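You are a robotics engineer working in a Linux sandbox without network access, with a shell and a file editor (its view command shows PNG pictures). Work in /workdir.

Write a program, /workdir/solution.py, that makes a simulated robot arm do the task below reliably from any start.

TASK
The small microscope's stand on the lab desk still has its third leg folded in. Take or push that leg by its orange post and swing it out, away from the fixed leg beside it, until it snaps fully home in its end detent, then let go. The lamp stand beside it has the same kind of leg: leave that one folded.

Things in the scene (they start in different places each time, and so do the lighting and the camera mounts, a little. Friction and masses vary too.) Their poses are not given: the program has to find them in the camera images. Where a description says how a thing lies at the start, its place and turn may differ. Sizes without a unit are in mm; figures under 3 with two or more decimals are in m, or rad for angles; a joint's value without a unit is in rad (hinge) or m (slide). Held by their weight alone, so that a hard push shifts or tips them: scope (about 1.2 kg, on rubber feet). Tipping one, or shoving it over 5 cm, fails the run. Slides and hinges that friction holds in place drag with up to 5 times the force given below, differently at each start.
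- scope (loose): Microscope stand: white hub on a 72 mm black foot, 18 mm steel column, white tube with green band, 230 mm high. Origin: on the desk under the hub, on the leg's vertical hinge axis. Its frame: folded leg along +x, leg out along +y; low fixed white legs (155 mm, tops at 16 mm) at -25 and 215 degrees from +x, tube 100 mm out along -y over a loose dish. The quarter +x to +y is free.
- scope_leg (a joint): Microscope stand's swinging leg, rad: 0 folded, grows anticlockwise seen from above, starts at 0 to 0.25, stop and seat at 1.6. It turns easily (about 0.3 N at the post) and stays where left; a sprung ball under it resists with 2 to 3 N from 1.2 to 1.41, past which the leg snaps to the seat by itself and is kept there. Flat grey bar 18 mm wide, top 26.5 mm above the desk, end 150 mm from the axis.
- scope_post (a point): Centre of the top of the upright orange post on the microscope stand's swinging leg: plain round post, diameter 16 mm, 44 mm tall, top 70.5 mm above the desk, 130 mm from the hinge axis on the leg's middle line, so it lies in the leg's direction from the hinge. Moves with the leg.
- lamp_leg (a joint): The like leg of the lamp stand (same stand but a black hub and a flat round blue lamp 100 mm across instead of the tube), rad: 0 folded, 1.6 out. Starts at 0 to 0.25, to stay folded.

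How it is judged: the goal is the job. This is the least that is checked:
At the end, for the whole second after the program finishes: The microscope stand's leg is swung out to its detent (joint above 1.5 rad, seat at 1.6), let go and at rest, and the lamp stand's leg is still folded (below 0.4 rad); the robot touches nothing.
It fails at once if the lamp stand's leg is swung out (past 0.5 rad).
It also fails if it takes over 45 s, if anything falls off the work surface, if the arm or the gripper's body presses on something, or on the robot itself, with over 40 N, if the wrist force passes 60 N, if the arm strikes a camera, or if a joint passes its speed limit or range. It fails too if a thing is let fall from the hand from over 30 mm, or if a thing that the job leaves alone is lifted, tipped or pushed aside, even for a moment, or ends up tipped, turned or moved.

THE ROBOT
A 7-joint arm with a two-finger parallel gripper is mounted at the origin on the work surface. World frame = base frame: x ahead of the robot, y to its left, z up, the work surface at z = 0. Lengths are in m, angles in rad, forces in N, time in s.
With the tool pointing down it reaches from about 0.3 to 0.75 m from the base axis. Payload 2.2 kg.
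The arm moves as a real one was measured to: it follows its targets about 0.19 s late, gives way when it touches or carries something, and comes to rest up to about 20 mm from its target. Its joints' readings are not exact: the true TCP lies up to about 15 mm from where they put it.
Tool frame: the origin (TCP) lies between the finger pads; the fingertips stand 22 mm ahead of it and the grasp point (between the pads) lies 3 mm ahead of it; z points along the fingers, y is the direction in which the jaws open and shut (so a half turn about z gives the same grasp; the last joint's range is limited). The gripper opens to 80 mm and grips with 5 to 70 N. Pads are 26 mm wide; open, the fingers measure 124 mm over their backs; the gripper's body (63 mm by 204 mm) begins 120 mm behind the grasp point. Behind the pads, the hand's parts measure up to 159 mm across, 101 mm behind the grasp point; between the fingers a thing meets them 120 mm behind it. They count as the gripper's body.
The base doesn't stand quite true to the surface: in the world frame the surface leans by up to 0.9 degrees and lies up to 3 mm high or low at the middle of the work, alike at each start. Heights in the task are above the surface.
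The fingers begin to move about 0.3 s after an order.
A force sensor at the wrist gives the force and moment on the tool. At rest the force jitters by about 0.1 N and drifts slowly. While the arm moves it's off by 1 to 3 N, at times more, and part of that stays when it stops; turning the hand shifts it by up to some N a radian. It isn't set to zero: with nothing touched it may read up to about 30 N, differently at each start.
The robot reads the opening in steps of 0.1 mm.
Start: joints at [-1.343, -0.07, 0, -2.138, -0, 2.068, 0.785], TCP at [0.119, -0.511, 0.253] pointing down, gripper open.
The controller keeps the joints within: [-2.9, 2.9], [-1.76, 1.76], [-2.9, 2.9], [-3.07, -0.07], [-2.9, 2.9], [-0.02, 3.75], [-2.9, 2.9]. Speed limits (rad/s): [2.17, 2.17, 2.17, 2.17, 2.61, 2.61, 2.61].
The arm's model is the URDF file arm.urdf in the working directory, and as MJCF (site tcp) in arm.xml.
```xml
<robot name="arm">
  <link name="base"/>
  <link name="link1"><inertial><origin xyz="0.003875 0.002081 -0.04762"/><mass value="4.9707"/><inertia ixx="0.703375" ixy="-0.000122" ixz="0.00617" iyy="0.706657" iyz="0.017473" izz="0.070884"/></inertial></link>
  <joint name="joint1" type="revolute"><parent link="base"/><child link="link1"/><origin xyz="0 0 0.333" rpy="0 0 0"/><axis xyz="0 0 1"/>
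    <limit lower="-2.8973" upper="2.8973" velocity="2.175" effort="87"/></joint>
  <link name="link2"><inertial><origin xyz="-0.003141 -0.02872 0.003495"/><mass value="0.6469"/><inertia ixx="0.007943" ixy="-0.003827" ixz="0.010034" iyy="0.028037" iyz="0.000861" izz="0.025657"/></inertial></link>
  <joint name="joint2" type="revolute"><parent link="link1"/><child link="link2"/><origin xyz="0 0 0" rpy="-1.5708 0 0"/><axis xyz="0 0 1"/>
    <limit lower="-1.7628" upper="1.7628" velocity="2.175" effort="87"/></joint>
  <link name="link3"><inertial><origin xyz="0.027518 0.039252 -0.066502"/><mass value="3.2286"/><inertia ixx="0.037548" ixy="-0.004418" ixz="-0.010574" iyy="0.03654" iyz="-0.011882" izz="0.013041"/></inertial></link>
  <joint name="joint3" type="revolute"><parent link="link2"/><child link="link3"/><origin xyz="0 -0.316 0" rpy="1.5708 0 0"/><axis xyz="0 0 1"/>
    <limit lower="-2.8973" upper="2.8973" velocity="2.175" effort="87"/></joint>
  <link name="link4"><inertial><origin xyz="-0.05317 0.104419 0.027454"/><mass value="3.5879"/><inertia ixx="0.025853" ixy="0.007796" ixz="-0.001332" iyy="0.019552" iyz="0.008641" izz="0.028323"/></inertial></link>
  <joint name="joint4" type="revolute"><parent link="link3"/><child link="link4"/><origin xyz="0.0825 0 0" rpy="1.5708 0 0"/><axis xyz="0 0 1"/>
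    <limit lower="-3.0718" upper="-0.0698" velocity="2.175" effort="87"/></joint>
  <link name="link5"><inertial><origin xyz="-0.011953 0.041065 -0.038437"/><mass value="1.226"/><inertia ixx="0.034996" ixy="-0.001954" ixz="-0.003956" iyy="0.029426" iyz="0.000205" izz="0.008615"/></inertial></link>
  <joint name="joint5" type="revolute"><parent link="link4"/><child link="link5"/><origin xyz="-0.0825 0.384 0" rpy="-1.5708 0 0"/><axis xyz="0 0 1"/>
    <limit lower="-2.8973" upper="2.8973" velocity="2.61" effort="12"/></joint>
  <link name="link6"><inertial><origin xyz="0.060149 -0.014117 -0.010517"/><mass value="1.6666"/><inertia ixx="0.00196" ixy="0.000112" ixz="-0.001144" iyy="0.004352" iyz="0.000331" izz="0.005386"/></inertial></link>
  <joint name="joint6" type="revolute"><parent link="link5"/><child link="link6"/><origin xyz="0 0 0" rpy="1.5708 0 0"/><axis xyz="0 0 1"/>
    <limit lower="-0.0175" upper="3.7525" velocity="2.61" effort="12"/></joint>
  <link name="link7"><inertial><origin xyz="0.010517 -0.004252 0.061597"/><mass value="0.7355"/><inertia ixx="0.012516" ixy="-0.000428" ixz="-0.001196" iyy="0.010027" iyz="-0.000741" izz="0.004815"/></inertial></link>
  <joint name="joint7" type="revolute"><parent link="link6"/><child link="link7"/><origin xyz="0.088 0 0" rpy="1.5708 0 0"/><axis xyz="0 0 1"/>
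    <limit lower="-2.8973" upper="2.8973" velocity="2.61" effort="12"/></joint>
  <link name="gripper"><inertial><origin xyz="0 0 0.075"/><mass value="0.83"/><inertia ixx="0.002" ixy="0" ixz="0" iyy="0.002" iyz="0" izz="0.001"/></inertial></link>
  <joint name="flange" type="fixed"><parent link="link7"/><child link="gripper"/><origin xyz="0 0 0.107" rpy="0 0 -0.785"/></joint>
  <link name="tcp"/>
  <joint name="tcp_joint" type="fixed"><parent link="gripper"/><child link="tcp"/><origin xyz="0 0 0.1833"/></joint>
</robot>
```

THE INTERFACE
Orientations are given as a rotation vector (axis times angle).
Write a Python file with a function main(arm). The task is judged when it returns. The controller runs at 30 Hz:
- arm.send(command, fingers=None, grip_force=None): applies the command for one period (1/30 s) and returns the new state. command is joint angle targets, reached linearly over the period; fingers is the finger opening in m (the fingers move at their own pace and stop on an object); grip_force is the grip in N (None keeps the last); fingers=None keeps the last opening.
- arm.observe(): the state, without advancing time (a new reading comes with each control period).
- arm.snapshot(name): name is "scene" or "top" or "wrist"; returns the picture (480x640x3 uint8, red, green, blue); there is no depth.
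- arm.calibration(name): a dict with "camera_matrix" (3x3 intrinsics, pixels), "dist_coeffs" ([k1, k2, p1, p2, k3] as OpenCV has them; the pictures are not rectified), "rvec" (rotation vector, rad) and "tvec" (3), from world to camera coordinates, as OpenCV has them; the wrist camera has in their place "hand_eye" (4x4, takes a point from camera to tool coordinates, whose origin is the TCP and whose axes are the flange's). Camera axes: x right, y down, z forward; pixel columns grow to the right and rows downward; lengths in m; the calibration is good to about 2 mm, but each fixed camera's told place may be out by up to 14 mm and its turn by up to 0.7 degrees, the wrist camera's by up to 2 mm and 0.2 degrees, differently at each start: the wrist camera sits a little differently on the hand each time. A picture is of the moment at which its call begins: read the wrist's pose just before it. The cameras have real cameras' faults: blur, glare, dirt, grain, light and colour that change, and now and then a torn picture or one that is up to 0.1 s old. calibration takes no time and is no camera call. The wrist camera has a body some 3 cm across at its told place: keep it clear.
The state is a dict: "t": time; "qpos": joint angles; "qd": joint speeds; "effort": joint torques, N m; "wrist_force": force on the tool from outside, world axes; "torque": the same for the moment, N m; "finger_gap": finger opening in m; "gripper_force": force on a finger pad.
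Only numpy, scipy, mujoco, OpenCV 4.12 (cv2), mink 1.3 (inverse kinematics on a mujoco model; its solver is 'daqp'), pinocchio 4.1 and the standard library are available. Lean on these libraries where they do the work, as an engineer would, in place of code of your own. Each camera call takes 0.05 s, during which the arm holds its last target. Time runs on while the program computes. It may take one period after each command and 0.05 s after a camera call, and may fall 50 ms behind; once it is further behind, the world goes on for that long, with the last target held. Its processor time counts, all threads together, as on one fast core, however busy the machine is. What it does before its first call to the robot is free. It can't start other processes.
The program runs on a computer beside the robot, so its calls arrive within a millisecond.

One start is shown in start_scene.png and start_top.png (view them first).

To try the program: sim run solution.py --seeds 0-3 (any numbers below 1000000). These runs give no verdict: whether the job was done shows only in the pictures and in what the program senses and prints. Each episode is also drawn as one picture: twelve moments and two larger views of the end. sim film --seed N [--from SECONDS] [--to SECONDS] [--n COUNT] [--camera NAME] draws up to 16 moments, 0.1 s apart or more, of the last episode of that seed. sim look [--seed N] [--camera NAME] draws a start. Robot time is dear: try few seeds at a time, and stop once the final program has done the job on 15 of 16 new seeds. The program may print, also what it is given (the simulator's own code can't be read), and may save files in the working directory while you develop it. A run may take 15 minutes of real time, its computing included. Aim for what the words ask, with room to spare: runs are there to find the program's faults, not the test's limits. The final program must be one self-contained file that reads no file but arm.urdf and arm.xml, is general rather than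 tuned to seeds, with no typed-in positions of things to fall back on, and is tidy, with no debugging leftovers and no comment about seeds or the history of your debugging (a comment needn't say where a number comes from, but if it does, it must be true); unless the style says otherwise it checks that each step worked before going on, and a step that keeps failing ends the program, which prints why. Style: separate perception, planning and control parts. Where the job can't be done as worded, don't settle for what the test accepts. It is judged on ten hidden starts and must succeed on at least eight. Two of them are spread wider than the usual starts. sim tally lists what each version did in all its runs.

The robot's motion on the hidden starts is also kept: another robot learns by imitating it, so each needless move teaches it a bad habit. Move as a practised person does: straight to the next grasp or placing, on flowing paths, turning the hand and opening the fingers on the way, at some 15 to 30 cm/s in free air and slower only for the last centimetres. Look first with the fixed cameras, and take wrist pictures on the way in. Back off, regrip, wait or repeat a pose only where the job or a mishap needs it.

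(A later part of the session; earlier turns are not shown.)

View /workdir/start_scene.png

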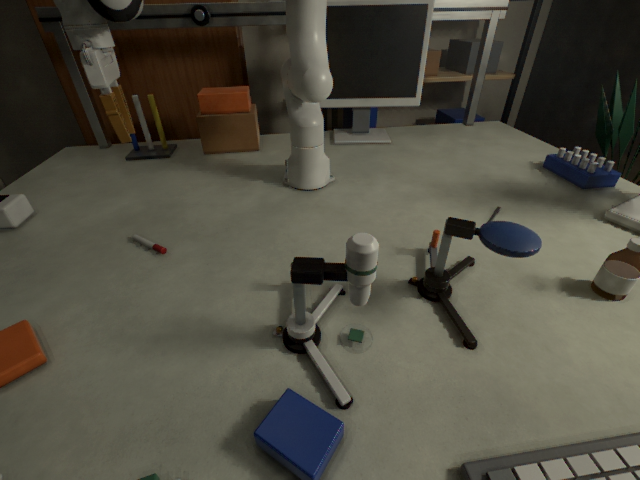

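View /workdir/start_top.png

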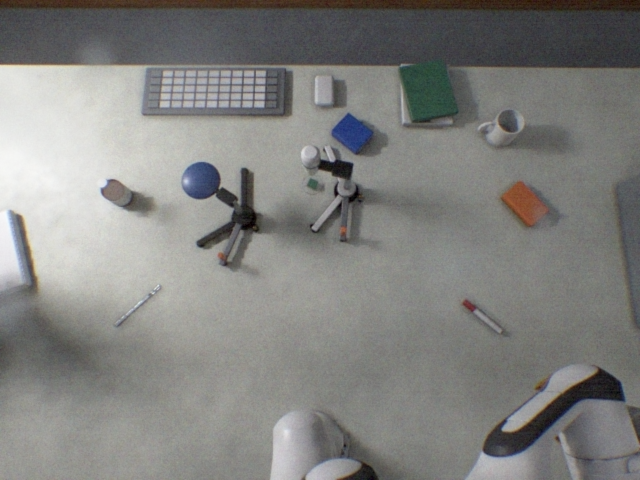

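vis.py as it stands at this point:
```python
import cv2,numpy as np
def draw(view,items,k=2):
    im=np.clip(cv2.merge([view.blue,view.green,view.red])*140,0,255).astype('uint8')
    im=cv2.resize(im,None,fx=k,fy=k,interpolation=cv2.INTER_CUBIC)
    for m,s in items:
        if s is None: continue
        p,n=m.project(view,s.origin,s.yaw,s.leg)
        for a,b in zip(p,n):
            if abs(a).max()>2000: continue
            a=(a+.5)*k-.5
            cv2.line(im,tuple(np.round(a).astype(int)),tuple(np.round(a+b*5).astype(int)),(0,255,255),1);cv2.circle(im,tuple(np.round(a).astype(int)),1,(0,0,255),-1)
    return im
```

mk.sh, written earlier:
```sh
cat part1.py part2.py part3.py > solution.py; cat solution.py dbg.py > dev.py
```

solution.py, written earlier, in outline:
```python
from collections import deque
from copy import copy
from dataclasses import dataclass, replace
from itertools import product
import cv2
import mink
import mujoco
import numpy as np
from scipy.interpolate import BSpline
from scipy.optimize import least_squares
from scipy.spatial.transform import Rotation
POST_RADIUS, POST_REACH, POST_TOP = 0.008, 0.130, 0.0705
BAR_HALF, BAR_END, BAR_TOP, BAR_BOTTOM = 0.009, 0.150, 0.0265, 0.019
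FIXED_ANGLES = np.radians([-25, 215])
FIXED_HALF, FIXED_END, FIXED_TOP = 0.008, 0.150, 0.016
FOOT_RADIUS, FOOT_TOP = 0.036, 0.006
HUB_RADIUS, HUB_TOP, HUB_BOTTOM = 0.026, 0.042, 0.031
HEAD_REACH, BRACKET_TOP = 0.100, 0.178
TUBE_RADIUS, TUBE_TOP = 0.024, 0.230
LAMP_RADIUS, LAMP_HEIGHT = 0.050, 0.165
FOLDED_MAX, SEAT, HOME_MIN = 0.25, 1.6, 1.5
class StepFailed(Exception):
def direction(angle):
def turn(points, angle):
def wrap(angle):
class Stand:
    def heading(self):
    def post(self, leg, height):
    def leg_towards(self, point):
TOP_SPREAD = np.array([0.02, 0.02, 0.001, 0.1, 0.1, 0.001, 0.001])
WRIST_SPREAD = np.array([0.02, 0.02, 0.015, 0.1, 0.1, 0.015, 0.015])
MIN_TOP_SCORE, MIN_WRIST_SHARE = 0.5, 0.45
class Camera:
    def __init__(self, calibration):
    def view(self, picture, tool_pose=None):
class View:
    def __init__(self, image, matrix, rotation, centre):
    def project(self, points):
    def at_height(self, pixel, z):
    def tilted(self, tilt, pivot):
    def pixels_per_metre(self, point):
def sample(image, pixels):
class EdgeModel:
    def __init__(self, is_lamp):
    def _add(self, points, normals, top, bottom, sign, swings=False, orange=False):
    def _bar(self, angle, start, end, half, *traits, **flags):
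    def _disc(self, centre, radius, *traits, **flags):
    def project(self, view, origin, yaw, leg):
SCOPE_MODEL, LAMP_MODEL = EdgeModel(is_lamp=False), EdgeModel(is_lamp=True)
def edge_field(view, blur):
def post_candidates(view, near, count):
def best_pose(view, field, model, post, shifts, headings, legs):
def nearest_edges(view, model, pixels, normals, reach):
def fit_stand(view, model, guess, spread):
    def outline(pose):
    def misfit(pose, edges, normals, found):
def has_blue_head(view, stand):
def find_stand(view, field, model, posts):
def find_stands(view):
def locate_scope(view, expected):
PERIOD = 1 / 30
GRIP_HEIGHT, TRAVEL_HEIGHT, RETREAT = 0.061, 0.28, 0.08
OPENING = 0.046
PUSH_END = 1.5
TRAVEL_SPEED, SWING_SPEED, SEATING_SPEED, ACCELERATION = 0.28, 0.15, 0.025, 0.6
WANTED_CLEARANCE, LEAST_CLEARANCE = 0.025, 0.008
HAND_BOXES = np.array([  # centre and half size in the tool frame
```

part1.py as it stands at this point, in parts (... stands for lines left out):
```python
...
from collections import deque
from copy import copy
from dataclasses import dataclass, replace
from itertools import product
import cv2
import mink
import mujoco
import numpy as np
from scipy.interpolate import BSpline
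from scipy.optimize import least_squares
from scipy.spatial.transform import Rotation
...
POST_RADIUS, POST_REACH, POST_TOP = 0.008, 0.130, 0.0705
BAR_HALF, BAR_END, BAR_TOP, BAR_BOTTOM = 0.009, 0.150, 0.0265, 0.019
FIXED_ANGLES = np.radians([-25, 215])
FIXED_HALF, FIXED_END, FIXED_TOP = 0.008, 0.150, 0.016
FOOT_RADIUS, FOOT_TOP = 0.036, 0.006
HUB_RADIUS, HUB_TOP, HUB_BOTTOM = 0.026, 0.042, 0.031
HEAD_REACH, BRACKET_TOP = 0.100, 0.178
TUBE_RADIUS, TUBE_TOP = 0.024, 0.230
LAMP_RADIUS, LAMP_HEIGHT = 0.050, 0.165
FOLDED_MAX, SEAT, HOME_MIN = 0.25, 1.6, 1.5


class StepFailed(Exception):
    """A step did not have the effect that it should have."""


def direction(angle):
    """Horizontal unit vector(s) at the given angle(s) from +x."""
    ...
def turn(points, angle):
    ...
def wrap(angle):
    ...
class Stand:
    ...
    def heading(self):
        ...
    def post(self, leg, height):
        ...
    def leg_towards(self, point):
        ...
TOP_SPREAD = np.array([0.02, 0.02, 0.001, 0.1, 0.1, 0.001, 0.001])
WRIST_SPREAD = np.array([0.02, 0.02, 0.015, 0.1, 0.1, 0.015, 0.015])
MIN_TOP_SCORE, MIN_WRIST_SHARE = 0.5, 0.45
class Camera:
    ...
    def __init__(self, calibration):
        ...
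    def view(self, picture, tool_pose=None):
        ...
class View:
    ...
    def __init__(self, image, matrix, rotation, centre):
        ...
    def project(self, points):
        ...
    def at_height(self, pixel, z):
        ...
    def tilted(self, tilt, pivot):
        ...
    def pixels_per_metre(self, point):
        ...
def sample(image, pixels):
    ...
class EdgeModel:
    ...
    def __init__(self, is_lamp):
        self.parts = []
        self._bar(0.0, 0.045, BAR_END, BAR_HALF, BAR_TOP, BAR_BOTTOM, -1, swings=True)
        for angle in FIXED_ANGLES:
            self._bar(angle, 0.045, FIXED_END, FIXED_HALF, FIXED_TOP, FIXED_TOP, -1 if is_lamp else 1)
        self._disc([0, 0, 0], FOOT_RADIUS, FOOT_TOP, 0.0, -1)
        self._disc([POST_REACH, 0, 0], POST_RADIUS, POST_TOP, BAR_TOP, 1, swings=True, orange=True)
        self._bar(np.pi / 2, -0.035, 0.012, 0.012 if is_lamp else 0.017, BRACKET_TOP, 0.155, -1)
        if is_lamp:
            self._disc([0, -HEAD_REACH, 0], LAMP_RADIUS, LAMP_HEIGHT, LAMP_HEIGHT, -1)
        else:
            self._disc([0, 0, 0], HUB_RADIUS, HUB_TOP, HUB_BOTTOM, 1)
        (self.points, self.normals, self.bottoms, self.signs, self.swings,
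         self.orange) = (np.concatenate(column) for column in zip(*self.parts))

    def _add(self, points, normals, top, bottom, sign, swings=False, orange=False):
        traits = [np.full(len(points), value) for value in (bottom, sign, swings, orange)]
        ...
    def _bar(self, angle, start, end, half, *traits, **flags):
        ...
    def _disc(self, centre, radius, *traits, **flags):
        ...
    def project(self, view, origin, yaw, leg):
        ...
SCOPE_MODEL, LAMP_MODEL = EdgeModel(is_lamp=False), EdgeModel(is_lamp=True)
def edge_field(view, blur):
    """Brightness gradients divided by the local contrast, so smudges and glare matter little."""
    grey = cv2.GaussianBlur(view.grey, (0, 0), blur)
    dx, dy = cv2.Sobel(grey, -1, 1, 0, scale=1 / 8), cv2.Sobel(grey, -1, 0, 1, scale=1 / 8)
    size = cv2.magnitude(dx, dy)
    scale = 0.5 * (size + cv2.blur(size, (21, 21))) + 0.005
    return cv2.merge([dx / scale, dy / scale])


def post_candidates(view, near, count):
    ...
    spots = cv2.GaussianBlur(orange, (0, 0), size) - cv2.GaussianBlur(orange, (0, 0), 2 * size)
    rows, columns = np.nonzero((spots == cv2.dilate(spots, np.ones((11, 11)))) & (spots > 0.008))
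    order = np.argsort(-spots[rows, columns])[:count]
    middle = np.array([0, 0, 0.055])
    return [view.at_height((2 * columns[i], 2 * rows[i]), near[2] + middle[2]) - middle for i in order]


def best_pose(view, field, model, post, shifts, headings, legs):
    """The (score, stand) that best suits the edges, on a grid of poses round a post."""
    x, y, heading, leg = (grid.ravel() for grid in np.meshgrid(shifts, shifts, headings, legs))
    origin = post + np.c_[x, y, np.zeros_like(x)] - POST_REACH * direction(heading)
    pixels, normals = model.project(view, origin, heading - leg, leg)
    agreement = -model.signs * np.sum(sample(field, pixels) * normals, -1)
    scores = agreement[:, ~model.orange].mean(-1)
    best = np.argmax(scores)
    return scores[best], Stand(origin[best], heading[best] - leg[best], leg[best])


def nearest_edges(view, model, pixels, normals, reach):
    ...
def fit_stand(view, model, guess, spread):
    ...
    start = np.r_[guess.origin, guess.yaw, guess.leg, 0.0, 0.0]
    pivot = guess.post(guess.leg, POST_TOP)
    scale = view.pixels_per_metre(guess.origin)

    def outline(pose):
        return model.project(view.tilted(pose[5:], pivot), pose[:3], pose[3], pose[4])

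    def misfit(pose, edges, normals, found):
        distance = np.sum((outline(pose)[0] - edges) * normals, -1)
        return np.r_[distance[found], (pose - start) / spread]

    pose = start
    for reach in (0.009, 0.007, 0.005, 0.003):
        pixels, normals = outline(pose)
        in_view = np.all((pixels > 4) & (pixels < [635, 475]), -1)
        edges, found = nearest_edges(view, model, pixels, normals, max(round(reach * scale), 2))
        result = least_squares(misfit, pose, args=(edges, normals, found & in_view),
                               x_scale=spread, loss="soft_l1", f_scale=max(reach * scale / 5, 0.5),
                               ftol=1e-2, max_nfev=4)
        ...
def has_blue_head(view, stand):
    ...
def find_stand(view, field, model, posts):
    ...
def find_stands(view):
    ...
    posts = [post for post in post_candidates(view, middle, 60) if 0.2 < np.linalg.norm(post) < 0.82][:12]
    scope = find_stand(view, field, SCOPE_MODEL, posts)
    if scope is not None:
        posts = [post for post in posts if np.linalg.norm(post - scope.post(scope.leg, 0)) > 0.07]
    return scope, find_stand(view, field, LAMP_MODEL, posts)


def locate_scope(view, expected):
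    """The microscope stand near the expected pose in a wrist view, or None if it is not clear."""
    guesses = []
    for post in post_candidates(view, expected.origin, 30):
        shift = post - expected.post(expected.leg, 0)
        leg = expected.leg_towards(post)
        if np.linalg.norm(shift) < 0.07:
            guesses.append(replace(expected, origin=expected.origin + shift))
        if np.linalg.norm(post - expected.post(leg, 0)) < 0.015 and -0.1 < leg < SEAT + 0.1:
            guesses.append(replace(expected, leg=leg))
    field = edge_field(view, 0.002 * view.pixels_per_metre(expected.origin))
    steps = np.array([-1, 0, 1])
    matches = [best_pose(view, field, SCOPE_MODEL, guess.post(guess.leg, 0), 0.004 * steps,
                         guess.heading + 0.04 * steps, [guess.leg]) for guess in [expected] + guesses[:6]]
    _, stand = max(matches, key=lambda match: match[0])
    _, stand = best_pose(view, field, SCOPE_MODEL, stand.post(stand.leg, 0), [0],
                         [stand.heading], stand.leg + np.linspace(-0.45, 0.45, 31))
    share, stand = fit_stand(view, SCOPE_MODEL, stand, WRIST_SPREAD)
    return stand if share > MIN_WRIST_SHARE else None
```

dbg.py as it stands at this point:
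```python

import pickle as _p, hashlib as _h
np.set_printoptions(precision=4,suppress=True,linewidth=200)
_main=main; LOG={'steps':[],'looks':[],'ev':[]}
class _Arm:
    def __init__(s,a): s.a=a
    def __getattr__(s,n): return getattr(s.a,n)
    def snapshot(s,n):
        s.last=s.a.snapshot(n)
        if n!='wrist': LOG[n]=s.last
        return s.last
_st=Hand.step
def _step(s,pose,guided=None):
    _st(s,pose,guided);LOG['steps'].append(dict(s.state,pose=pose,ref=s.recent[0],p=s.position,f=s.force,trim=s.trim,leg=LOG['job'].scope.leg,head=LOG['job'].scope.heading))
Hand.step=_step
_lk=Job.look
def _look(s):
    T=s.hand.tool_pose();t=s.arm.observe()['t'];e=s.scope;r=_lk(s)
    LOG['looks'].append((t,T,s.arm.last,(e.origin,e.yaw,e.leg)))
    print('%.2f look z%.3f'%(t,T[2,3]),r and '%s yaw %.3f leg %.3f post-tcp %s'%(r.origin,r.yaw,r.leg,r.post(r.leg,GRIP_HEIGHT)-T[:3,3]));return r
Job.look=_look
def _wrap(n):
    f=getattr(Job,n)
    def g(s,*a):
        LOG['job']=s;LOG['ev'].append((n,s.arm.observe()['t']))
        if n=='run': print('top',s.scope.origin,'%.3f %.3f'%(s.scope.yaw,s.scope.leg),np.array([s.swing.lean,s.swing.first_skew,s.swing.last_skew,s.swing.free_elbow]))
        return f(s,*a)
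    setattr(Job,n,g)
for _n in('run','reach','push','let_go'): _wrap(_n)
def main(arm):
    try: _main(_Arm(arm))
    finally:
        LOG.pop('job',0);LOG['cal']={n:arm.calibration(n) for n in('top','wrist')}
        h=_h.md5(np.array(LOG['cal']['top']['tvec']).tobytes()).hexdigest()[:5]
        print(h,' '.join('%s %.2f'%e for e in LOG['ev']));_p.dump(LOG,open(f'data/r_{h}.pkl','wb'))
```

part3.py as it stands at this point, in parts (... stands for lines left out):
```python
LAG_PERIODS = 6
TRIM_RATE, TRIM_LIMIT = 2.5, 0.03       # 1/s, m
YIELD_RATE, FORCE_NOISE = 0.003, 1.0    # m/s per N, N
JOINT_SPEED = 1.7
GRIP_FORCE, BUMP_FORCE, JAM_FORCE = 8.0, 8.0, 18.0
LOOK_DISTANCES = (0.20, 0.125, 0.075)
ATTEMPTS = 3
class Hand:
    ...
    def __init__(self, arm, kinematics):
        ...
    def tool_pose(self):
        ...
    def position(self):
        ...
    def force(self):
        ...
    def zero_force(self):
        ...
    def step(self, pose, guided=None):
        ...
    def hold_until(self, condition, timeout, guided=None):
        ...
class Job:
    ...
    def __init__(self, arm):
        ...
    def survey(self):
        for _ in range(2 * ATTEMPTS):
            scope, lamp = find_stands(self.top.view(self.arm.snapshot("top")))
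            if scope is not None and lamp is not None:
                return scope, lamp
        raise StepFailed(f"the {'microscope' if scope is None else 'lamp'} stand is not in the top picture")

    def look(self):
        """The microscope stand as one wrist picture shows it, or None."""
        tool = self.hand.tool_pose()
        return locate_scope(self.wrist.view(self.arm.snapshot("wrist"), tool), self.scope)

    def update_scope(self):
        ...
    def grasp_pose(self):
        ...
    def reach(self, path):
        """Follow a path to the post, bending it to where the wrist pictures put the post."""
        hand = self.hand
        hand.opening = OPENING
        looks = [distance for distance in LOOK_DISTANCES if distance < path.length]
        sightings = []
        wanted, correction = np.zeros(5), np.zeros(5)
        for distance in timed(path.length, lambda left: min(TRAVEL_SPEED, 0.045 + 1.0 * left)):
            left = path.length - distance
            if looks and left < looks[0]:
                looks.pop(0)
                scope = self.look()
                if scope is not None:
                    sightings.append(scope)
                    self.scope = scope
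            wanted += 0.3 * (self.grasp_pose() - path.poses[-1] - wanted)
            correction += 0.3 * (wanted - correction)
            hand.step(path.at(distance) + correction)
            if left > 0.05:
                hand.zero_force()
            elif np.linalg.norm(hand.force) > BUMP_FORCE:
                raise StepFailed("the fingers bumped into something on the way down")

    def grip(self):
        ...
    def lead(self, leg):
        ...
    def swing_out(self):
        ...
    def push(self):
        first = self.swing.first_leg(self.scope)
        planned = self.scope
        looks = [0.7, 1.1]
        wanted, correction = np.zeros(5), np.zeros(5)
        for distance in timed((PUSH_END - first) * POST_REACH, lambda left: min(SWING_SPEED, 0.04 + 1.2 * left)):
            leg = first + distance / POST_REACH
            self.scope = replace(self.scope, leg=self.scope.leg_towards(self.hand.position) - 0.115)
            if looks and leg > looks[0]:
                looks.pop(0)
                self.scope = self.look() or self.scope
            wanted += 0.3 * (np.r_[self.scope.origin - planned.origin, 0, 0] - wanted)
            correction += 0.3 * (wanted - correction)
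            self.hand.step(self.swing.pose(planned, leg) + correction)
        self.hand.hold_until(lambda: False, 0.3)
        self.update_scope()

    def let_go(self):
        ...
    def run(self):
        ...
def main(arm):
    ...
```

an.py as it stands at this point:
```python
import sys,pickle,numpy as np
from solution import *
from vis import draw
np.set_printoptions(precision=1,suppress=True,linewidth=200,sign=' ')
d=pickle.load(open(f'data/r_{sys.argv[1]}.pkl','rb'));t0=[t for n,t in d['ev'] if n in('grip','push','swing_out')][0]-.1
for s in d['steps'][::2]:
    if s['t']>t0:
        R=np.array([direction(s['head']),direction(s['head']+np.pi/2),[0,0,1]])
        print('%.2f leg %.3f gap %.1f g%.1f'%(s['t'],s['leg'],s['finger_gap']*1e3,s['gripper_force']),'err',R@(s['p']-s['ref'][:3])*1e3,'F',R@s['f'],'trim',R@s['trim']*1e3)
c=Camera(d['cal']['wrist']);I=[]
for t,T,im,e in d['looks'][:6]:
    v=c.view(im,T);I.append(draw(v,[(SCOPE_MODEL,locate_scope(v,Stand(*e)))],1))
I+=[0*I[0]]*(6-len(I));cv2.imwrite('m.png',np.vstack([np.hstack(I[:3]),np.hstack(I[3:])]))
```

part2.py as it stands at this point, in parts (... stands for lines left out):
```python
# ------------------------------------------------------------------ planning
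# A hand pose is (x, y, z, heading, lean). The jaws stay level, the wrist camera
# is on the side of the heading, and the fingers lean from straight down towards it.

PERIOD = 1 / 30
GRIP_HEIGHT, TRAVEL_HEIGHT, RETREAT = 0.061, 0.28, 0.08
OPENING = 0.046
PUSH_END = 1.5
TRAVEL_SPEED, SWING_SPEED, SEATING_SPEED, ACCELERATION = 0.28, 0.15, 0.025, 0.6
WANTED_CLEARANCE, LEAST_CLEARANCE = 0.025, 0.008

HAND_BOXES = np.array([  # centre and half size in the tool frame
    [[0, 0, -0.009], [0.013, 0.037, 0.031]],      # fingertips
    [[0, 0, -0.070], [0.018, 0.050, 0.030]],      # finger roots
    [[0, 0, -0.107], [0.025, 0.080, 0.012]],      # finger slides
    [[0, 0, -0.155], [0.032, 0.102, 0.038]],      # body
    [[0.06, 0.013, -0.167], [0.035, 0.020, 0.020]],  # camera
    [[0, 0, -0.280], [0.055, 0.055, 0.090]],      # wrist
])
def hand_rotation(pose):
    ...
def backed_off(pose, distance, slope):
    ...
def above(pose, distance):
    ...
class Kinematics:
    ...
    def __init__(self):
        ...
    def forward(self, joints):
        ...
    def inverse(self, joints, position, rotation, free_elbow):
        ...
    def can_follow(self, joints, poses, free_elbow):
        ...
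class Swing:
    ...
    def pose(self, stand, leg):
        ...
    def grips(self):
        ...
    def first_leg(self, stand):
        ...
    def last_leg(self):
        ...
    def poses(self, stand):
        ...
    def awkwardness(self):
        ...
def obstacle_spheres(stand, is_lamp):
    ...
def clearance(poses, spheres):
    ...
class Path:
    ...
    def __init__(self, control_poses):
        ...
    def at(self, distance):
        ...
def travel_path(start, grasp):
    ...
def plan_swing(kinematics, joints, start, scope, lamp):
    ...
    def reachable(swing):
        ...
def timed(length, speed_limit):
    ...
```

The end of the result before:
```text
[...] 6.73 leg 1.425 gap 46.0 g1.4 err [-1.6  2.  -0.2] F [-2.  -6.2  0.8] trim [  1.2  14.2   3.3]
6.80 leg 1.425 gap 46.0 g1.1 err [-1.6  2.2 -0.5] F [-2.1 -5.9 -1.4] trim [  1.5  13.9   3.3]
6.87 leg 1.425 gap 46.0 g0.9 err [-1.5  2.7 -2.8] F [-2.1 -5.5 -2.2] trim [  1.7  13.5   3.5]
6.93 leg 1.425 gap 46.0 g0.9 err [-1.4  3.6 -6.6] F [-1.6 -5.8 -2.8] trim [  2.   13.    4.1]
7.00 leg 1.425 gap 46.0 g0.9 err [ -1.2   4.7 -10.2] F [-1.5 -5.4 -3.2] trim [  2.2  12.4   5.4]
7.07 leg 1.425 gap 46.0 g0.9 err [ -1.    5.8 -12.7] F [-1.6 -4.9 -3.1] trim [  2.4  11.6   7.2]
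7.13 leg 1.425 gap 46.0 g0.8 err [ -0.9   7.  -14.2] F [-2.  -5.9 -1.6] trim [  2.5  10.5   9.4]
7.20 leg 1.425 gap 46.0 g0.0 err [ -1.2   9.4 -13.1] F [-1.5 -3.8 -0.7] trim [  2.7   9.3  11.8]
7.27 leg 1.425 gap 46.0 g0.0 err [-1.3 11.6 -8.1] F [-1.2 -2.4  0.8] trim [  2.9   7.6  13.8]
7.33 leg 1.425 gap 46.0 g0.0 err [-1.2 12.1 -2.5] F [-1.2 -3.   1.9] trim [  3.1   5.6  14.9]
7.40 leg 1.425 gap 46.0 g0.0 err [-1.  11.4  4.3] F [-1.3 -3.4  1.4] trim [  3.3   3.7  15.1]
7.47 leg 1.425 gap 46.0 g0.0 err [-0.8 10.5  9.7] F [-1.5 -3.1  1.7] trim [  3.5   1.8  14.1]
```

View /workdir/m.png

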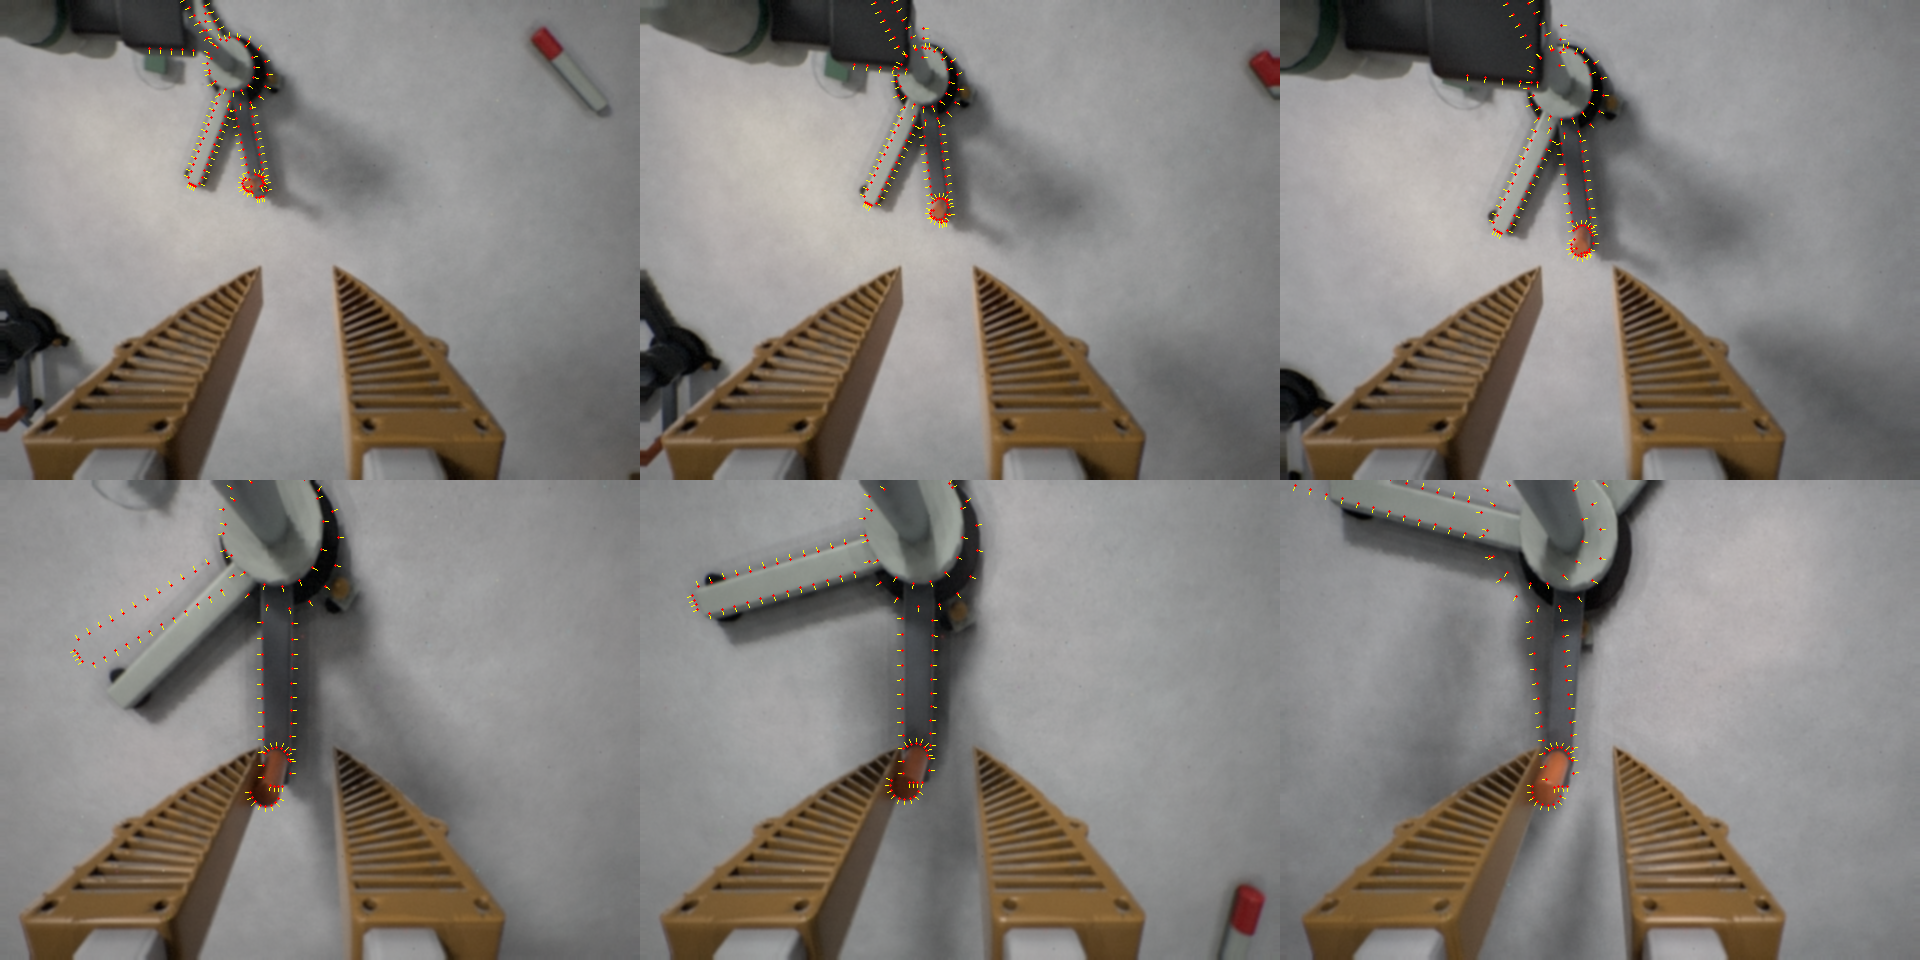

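```bash
cd /workdir; cp data/r_47d07.pkl data/r_push1.pkl; python3 - <<'E'
s=open('part1.py').read()
s=s.replace("""def best_pose(view, field, model, post, shifts, headings, legs):
    \"\"\"The (score, stand) that best suits the edges, on a grid of poses round a post.\"\"\"""","""def best_pose(view, field, model, post, shifts, headings, legs, used=True):
    \"\"\"The (score, stand) whose used points best suit the edges, on a grid of poses round a post.\"\"\"""")
s=s.replace("agreement[:, ~model.orange]","agreement[:, used & ~model.orange]")
s=s.replace("    return cv2.merge([dx / scale, dy / scale])","    field = cv2.merge([dx / scale, dy / scale])\n    field[[0, -1]] = field[:, [0, -1]] = 0\n    return field")
s=s.replace("zip(*self.parts))\n","zip(*self.parts))\n        self.round_hub = np.hypot(*self.points[:, :2].T) < FOOT_RADIUS + 0.001\n        self.round_hub &= self.points[:, 2] <= HUB_TOP\n")
s=s.replace("""guess.heading + 0.04 * steps, [guess.leg]) for guess in [expected] + guesses[:6]]""","""guess.heading + np.linspace(-0.12, 0.12, 9), [guess.leg],
                         SCOPE_MODEL.swings | SCOPE_MODEL.round_hub) for guess in [expected] + guesses[:5]]""")
s=s.replace("        return np.r_[distance[found], (pose - start) / spread]","        return np.r_[distance[found] / (1 + (distance[found] / slack) ** 2) ** 0.25, (pose - start) / spread]")
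s=s.replace("def misfit(pose, edges, normals, found)","def misfit(pose, edges, normals, found, slack)")
s=s.replace("""found & in_view),
                               x_scale=spread, loss="soft_l1", f_scale=max(reach * scale / 5, 0.5),
                               ftol""","""found & in_view, max(reach * scale / 4, 0.7)),
                               x_scale=spread, ftol""")
open('part1.py','w').write(s)
E
sh mk.sh; cat > t9.py <<'E'
import sys,pickle,time
from solution import *
from vis import draw
cv2.setNumThreads(1);np.set_printoptions(precision=4,suppress=True)
for h in sys.argv[1:]:
  d=pickle.load(open(f'data/r_{h}.pkl','rb'));c=Camera(d['cal']['wrist']);I=[]
  for t,T,im,e in d['looks']:
    t0=time.time();v=c.view(im,T);s=locate_scope(v,Stand(*e));t0=time.time()-t0
    print(h,'%.2f'%t,s and (s.origin,'%.3f %.3f share %.2f'%(s.yaw,s.leg,fit_stand(v,SCOPE_MODEL,s,WRIST_SPREAD)[0])),'%.3f'%t0);I.append(draw(v,[(SCOPE_MODEL,s)],1))
I=I[-6:];I+=[0*I[0]]*(6-len(I));cv2.imwrite('m.png',np.vstack([np.hstack(I[:3]),np.hstack(I[3:])]))
E
python3 t9.py push1
```

View /workdir/m.png

```text
push1 2.43 (array([ 0.5863, -0.1657,  0.0037]), '2.452 0.201 share 0.79') 0.054
push1 2.85 (array([ 0.5868, -0.1656,  0.004 ]), '2.444 0.200 share 0.76') 0.037
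push1 3.23 (array([ 0.5863, -0.1641,  0.0019]), '2.444 0.201 share 0.82') 0.040
push1 4.92 (array([ 0.584 , -0.1623,  0.0018]), '2.446 0.413 share 0.84') 0.039
push1 5.37 (array([ 0.5818, -0.1635,  0.0026]), '2.446 0.856 share 0.73') 0.038
push1 6.52 (array([ 0.5904, -0.1744,  0.0078]), '2.558 1.120 share 0.75') 0.042
push1 7.47 (array([ 0.5918, -0.1764,  0.0076]), '2.582 1.251 share 0.75') 0.035
```

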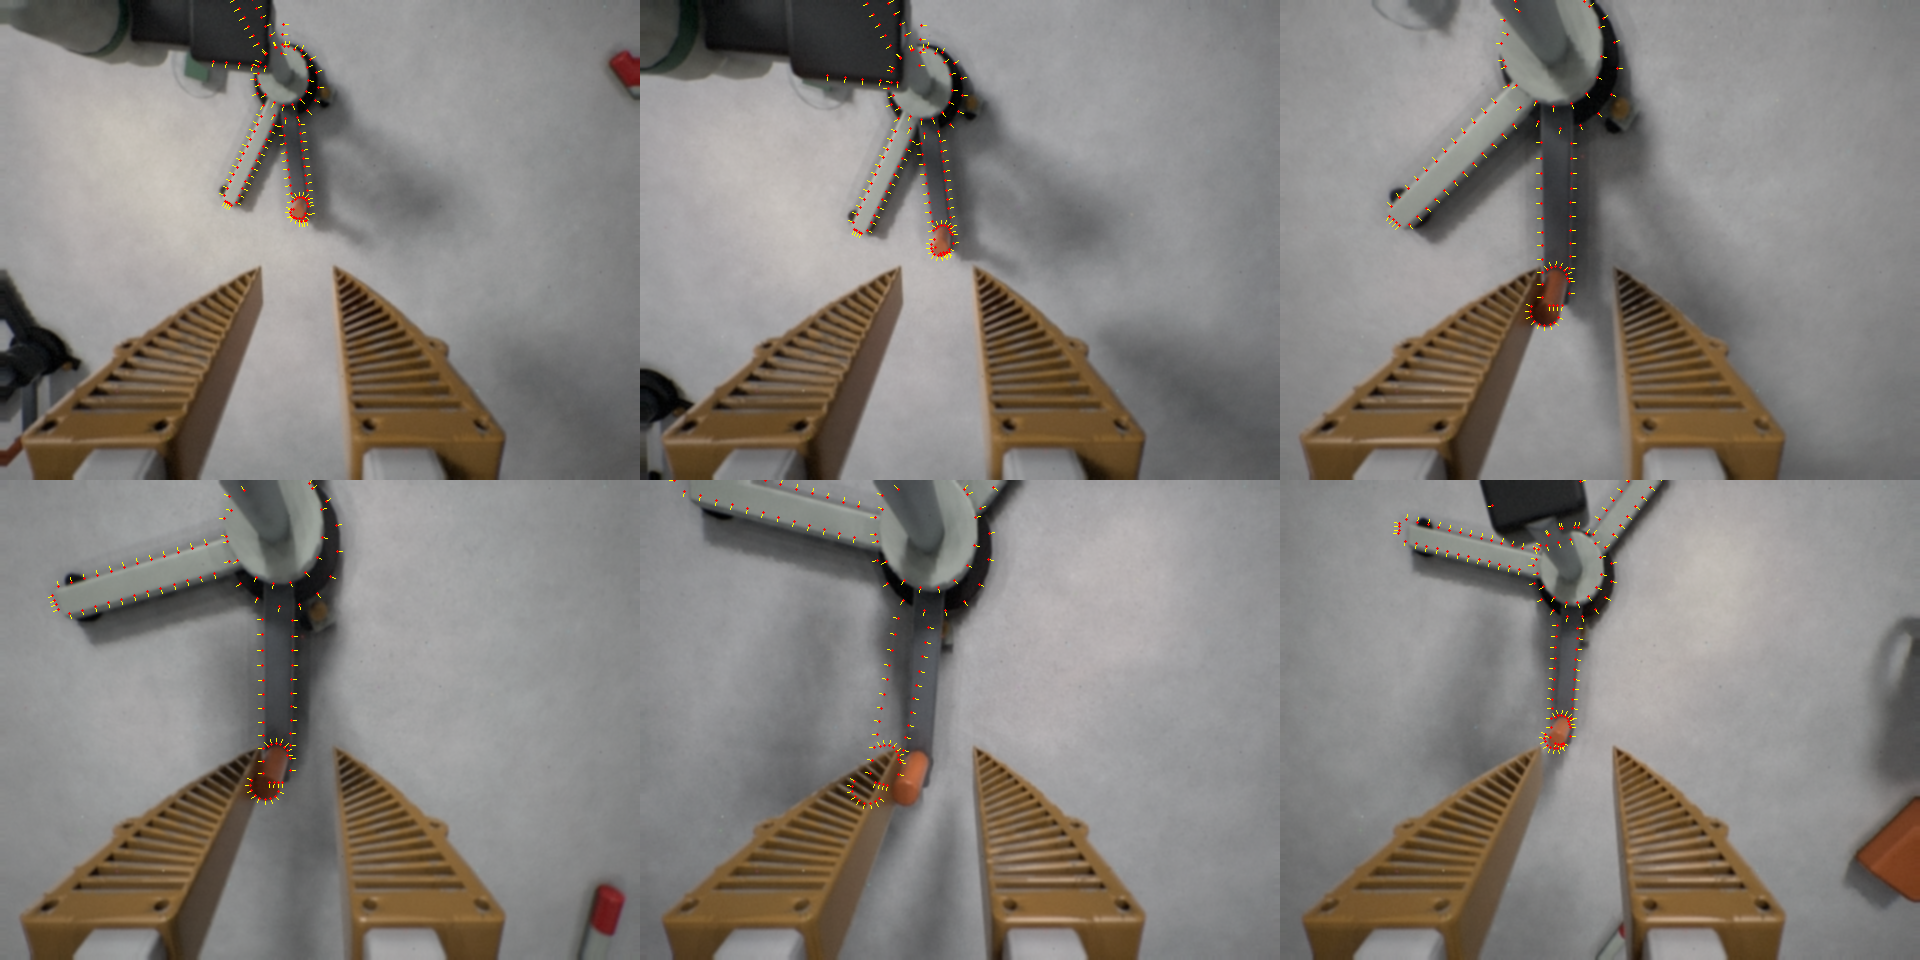

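```bash
cd /workdir; cat > phys.py <<'E'
import mujoco,numpy as np
def cap(com,mu,fr,fz,tw=0):
    f=[.143*np.array([np.cos(a),np.sin(a)]) for a in np.radians([-25,215])]
    m=mujoco.MjModel.from_xml_string(f'''<mujoco><option cone="elliptic" impratio="10" timestep="0.002"/><default><geom friction="{mu}"/></default><worldbody><geom type="plane" size="1 1 1"/><body><freejoint/><inertial pos="0 {-com} .06" mass="1.2" diaginertia=".008 .008 .004"/>
    <geom type="cylinder" size=".036 .003" pos="0 0 .003"/>'''+''.join(f'<geom type="cylinder" size=".012 .003" pos="{p[0]} {p[1]} .003"/>' for p in f)+'</body></worldbody></mujoco>')
    d=mujoco.MjData(m);r=np.array([np.cos(1.28),np.sin(1.28),0]);t=np.cross([0,0,1],r)
    for i in range(6000):
        F=i*.0015;k=min(i/500,1);d.qfrc_applied[:]=0
        mujoco.mj_applyFT(m,d,F*(1-tw)*t+k*(fr*r+[0,0,fz]),np.array([0,0,F*tw*.13]),d.xpos[1]+.13*r+[0,0,.055],1,d.qfrc_applied);mujoco.mj_step(m,d)
        if abs(d.qvel[5])>.15 or np.hypot(*d.qvel[:2])>.03: return '%.1f(%3.0f)'%(F,1e3*(d.qvel[:3]@t)/d.qvel[5]) 
    return 'none'
for com in(.015,.03,.045):
    print('com',com,'couple',cap(com,.6,0,0,.5),cap(com,.6,0,0,1))
    for fz in(2,0,-2,-4,-6): print(' fz',fz,[cap(com,.6,fr,fz) for fr in(-3,-1.5,0,1.5,3)])
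E
python3 phys.py
```

```text
com 0.015 couple 3.6( 18) 3.9(  9)
 fz 2 ['2.6( 52)', '2.9( 73)', '2.7( 40)', '2.4( 57)', '2.0( 46)']
 fz 0 ['3.3( 37)', '3.3( 45)', '3.1( 27)', '2.8( 23)', '2.2( 14)']
 fz -2 ['3.2( 17)', '2.9( 14)', '2.5(  6)', '2.1(-30)', '1.6(-34)']
 fz -4 ['2.7( -1)', '2.3(-32)', '1.7(-34)', '1.1(-35)', '0.7(-35)']
 fz -6 ['1.6(-35)', '1.1(-35)', '0.7(-35)', '0.7(-35)', '0.6(-35)']
com 0.03 couple 4.2( 36) 5.0( 18)
 fz 2 ['2.6( 96)', '2.8(126)', '2.6( 41)', '2.3(112)', '1.9( 58)']
 fz 0 ['3.3( 41)', '3.5( 62)', '3.4( 44)', '3.2( 41)', '2.8( 38)']
 fz -2 ['3.7( 35)', '3.6( 25)', '3.3( 22)', '2.9( 18)', '2.3(  8)']
 fz -4 ['3.3( 15)', '3.0( 10)', '2.7( -4)', '2.3(-33)', '1.7(-34)']
 fz -6 ['2.9(-16)', '2.3(-34)', '1.7(-34)', '1.2(-35)', '0.8(-35)']
com 0.045 couple 4.5( 24) 5.8( -5)
 fz 2 ['0.8(-24705)', '1.0(-22938)', '2.5(127)', '2.2(121)', '1.8(112)']
 fz 0 ['3.3(118)', '3.5( 69)', '3.4( 75)', '3.1( 50)', '2.7( 48)']
 fz -2 ['3.9( 51)', '4.0( 39)', '3.9( 41)', '3.6( 30)', '3.2( 28)']
 fz -4 ['4.0( 26)', '3.8( 22)', '3.5( 19)', '3.0( 12)', '2.6( -2)']
 fz -6 ['3.4( 11)', '3.2(  3)', '3.0(-32)', '2.4(-34)', '1.8(-34)']
```

```bash
cd /workdir; python3 - <<'E'
s=open('part1.py').read()
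a=s.index("def locate_scope")
s=s[:a]+'''def behind_finger(view, tool_pose, gap, point):
    """Whether the line of sight to a point meets a finger; the fingers are orange too."""
    eye, target = (np.array([view.centre, point]) - tool_pose[:3, 3]) @ tool_pose[:3, :3]
    x, y, _ = eye + (target - eye) * (FINGERTIP - eye[2]) / (target[2] - eye[2])
    return x < 0.018 and abs(y) > gap / 2 - 0.002


def scope_guesses(view, expected, hidden):
    """Poses that an orange spot suggests: the stand a little elsewhere, or its leg swung."""
    guesses = [expected]
    for post in post_candidates(view, expected.origin, 60):
        if hidden(post + [0, 0, POST_TOP]):
            continue
        shift = post - expected.post(expected.leg, 0)
        leg = expected.leg_towards(post)
        if np.linalg.norm(shift) < 0.07:
            guesses.append(replace(expected, origin=expected.origin + shift))
        on_arc = np.linalg.norm(post - expected.post(leg, 0)) < 0.015 and -0.1 < leg < SEAT + 0.4
        if on_arc and abs(leg - expected.leg) > 0.08:
            guesses.append(Stand(post - POST_REACH * direction(expected.yaw + leg), expected.yaw, leg))
    return guesses[:5]


def locate_scope(view, guesses):
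    """The microscope stand near one of the guesses in a wrist view, or None if it is not clear."""
    field = edge_field(view, 0.002 * view.pixels_per_metre(guesses[0].origin))
    matches = [best_pose(view, field, SCOPE_MODEL, guess.post(guess.leg, 0), [-0.004, 0, 0.004],
                         guess.heading + np.linspace(-0.15, 0.15, 11), [guess.leg],
                         SCOPE_MODEL.swings | SCOPE_MODEL.round_hub) for guess in guesses]
    _, stand = max(matches, key=lambda match: match[0])
    _, stand = best_pose(view, field, SCOPE_MODEL, stand.post(stand.leg, 0), [0],
                         [stand.heading], stand.leg + np.linspace(-0.45, 0.45, 31))
    share, stand = fit_stand(view, SCOPE_MODEL, stand, WRIST_SPREAD)
    return stand if share > MIN_WRIST_SHARE else None
'''
s=s.replace("0.25, 1.6, 1.5\n","0.25, 1.6, 1.5\nFINGERTIP = 0.022\n")
open('part1.py','w').write(s)
s=open('part3.py').read()
s=s.replace("def look(self):","def look(self, touching=False):").replace("""        return locate_scope(self.wrist.view(self.arm.snapshot("wrist"), tool), self.scope)""","""        view = self.wrist.view(self.arm.snapshot("wrist"), tool)
        gap = self.hand.state["finger_gap"]
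        return locate_scope(view, [self.scope] if touching else scope_guesses(view, self.scope, lambda p: behind_finger(view, tool, gap, p)))""")
s=s.replace("self.look() or","self.look(True) or").replace("""correction)
        self.hand.hold_until(lambda: False, 0.3)
        self.update_scope()""","""correction)
            if self.scope.leg > 1.35 and self.hand.state["gripper_force"] < 0.1:
                break
        self.hand.hold_until(lambda: False, 0.3)""")
open('part3.py','w').write(s)
s=open('dbg.py').read()
s=s.replace("def _look(s):","def _look(s,*a,**k):").replace("_lk(s)","_lk(s,*a,**k)").replace("(e.origin,e.yaw,e.leg)))","(e.origin,e.yaw,e.leg),r and (r.origin,r.yaw,r.leg)))")
s=s.replace("        h=_h","        print('pad',' '.join('%.2f:%.1f'%(x['leg'],2*x['gripper_force']) for x in LOG['steps'][::2] if x['leg']>.9 and 0<x['gripper_force']<4 and x['finger_gap']>.03))\n        h=_h")
open('dbg.py','w').write(s)
s=open('an.py').read()
s=s.replace("im,e in d['looks'][:6]","im,e,r in d['looks'][-6:]").replace("locate_scope(v,Stand(*e))","r and Stand(*r)")
open('an.py','w').write(s)
E
sed -i 's/PUSH_END = 1.5/PUSH_END = 1.56/' part2.py; sh mk.sh; sim run dev.py --seeds 2-6
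```

```text
seed 2: ran (9.62 s, 0.28 s of it while the program computed)
  peaks (forces smoothed over 0.04 s; joint_speed as a share of its limit): {'wrist_N': 3.29, 'joint_speed': 0.55}
  printed:
    top [ 0.495   0.0958 -0.0001] 2.128 0.178 [0. 0. 0. 0.]
    3.23 look z0.273 [0.4944 0.0951 0.0038] yaw 2.157 leg 0.181 post-tcp [ 0.005   0.0732 -0.2082]
    3.61 look z0.233 [0.4951 0.0964 0.0059] yaw 2.154 leg 0.176 post-tcp [-0.0047  0.0108 -0.1657]
    4.03 look z0.174 [0.493  0.0982 0.0054] yaw 2.146 leg 0.177 post-tcp [-0.0057  0.0069 -0.1075]
    5.71 look z0.059 [0.4893 0.0984 0.0036] yaw 2.159 leg 0.337 post-tcp [0.0054 0.0137 0.0055]
    6.16 look z0.066 [0.4877 0.0968 0.0022] yaw 2.167 leg 0.850 post-tcp [-0.0029  0.0152 -0.0032]
    8.28 look z0.148 [0.4888 0.0846 0.0068] yaw 2.219 leg 1.452 post-tcp [-0.0191  0.0056 -0.0802]
    pad 0.94:1.3 1.01:1.2 1.05:1.1 1.10:1.1 1.14:1.1 1.18:1.1 1.22:2.4 1.26:2.1 1.30:2.2 1.33:2.5 1.36:2.7 1.39:2.6 1.42:2.3 1.42:2.1 1.42:1.8 1.42:1.5 1.42:1.4 1.42:1.3 1.42:1.2 1.42:1.2 1.42:1.2 1.42:1.1 1.42:1.0 1.42:0.9 1.42:0.9 1.42:0.6
    b5927 run 0.33 reach 0.33 push 5.08 let_go 7.38
seed 3: ran (8.62 s, 0.3 s of it while the program computed)
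  peaks (forces smoothed over 0.04 s; joint_speed as a share of its limit): {'wrist_N': 2.6, 'joint_speed': 0.54}
  printed:
    top [ 0.5643 -0.1734 -0.    ] 2.792 0.158 [0. 0. 0. 0.]
    2.22 look z0.272 [ 0.5735 -0.1589  0.0077] yaw 2.838 leg 0.149 post-tcp [ 0.0701  0.0607 -0.2037]
    2.63 look z0.238 [ 0.5707 -0.1685  0.0055] yaw 2.814 leg 0.149 post-tcp [ 0.0151  0.0049 -0.1716]
    3.02 look z0.177 [ 0.5698 -0.1678 -0.0016] yaw 2.805 leg 0.153 post-tcp [-0.0016  0.0052 -0.1172]
    4.73 look z0.059 [ 0.5689 -0.165   0.0036] yaw 2.813 leg 0.424 post-tcp [-0.0004  0.0159  0.0051]
    5.15 look z0.062 [ 0.5669 -0.1664  0.0033] yaw 2.812 leg 0.843 post-tcp [-0.0096  0.0127  0.0025]
    7.27 look z0.153 [ 0.5655 -0.1699  0.0073] yaw 2.809 leg 1.603 post-tcp [-0.0131  0.0019 -0.0845]
    pad 0.96:1.1 1.02:1.0 1.07:1.0 1.12:1.0 1.17:1.0 1.21:1.6 1.26:2.7 1.29:2.3 1.33:1.8 1.37:1.3 1.41:0.9 1.45:0.4 1.47:0.0 1.47:0.2 1.47:0.3 1.47:0.1 1.47:0.1 1.47:0.0 1.47:0.1 1.47:0.2 1.47:0.3 1.47:0.3 1.47:0.2
    d3098 run 0.35 reach 0.35 push 4.07 let_go 6.37
seed 4: ran (10.22 s, 0.27 s of it while the program computed)
  peaks (forces smoothed over 0.04 s; joint_speed as a share of its limit): {'wrist_N': 3.46, 'joint_speed': 0.53}
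  printed:
    top [ 0.5913  0.3237 -0.0001] 2.580 0.192 [0. 0. 0. 0.]
    3.85 look z0.270 [0.61   0.3348 0.0058] yaw 2.612 leg 0.206 post-tcp [ 0.0463  0.0845 -0.2032]
    4.27 look z0.227 [0.6103 0.3343 0.0076] yaw 2.607 leg 0.204 post-tcp [ 0.0115  0.0136 -0.1589]
    4.65 look z0.173 [0.6079 0.3336 0.004 ] yaw 2.599 leg 0.205 post-tcp [-0.004   0.0016 -0.1079]
    6.33 look z0.058 [0.605  0.3338 0.0048] yaw 2.603 leg 0.394 post-tcp [-0.006   0.0156  0.0081]
    6.75 look z0.066 [0.6044 0.3331 0.0036] yaw 2.604 leg 0.875 post-tcp [-0.0094  0.0131 -0.0016]
    8.87 look z0.152 [0.6078 0.3274 0.0084] yaw 2.643 leg 1.590 post-tcp [-0.0061 -0.0039 -0.0826]
    pad 0.96:0.8 1.02:0.8 1.06:0.7 1.10:0.7 1.14:0.7 1.18:0.7 1.21:1.2 1.25:1.9 1.28:2.0 1.31:2.5 1.34:2.6 1.38:2.1 1.41:1.6 1.41:1.1 1.41:0.5 1.41:0.1
    e02be run 0.32 reach 0.32 push 5.70 let_go 7.97
seed 5: ran (8.72 s, 0.28 s of it while the program computed)
  peaks (forces smoothed over 0.04 s; joint_speed as a share of its limit): {'wrist_N': 3.17, 'joint_speed': 0.55}
  printed:
    top [ 0.6241 -0.2282 -0.0001] 2.250 0.244 [0. 0. 0. 0.]
    2.42 look z0.275 [ 0.6392 -0.2343  0.0048] yaw 2.284 leg 0.245 post-tcp [ 0.0707  0.0341 -0.2087]
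    2.81 look z0.232 [ 0.6393 -0.2342  0.0028] yaw 2.273 leg 0.242 post-tcp [ 0.0197  0.0022 -0.1686]
    3.23 look z0.171 [ 0.6383 -0.2328  0.0001] yaw 2.270 leg 0.245 post-tcp [ 0.0004  0.0074 -0.1095]
    4.84 look z0.059 [ 0.6382 -0.2304  0.0022] yaw 2.273 leg 0.444 post-tcp [0.0031 0.0152 0.0046]
    5.26 look z0.064 [ 0.6371 -0.23    0.0018] yaw 2.276 leg 0.868 post-tcp [ 0.0012  0.015  -0.0009]
    7.38 look z0.152 [ 0.6354 -0.2337  0.0017] yaw 2.276 leg 1.595 post-tcp [-0.0117  0.006  -0.0894]
    pad 0.96:0.9 1.01:0.9 1.06:0.9 1.10:1.0 1.15:1.0 1.19:1.0 1.24:2.8 1.28:2.4 1.32:2.0 1.36:1.4 1.40:0.9 1.45:0.3 1.47:0.5 1.47:0.5 1.47:0.4 1.47:0.4 1.47:0.4 1.47:0.4 1.47:0.4 1.47:0.4 1.47:0.4 1.47:0.3
    44d35 run 0.33 reach 0.33 push 4.24 let_go 6.47
seed 6: ran (9.78 s, 0.27 s of it while the program computed)
  peaks (forces smoothed over 0.04 s; joint_speed as a share of its limit): {'wrist_N': 4.21, 'joint_speed': 0.56}
  printed:
    top [ 0.5001  0.2487 -0.0001] 2.669 0.254 [0. 0. 0. 0.]
    3.45 look z0.272 [0.5157 0.2579 0.0047] yaw 2.689 leg 0.253 post-tcp [ 0.0119  0.0914 -0.2067]
    3.87 look z0.231 [0.5161 0.2582 0.0062] yaw 2.683 leg 0.243 post-tcp [ 0.0048  0.0174 -0.1643]
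    4.25 look z0.177 [0.5158 0.2601 0.0107] yaw 2.678 leg 0.251 post-tcp [-0.0054  0.0056 -0.105 ]
    5.87 look z0.064 [0.5124 0.2589 0.0071] yaw 2.687 leg 0.353 post-tcp [-0.0049  0.0151  0.0039]
    6.32 look z0.069 [0.5112 0.2574 0.0053] yaw 2.693 leg 0.855 post-tcp [-0.0116  0.0113 -0.0031]
    8.43 look z0.154 [0.5187 0.2494 0.0051] yaw 2.758 leg 1.473 post-tcp [-0.0141 -0.0009 -0.0874]
    pad 0.98:1.1 1.03:1.0 1.08:1.0 1.11:1.0 1.15:1.0 1.18:1.0 1.22:2.2 1.25:1.9 1.29:2.7 1.32:3.1 1.36:3.0 1.40:2.9 1.42:2.4 1.42:1.9 1.42:1.5 1.42:1.2 1.42:0.9 1.42:0.8 1.42:0.7 1.42:0.6 1.42:0.5 1.42:0.5 1.42:0.4 1.42:0.3 1.42:0.3
    a197b run 0.32 reach 0.32 push 5.30 let_go 7.53
seed 2 drawn, picture: /workdir/pics/film_13_2.png
seed 3 drawn, picture: /workdir/pics/film_13_3.png
seed 4 drawn, picture: /workdir/pics/film_13_4.png
seed 5 drawn, picture: /workdir/pics/film_13_5.png
seed 6 drawn, picture: /workdir/pics/film_13_6.png
5 run
```

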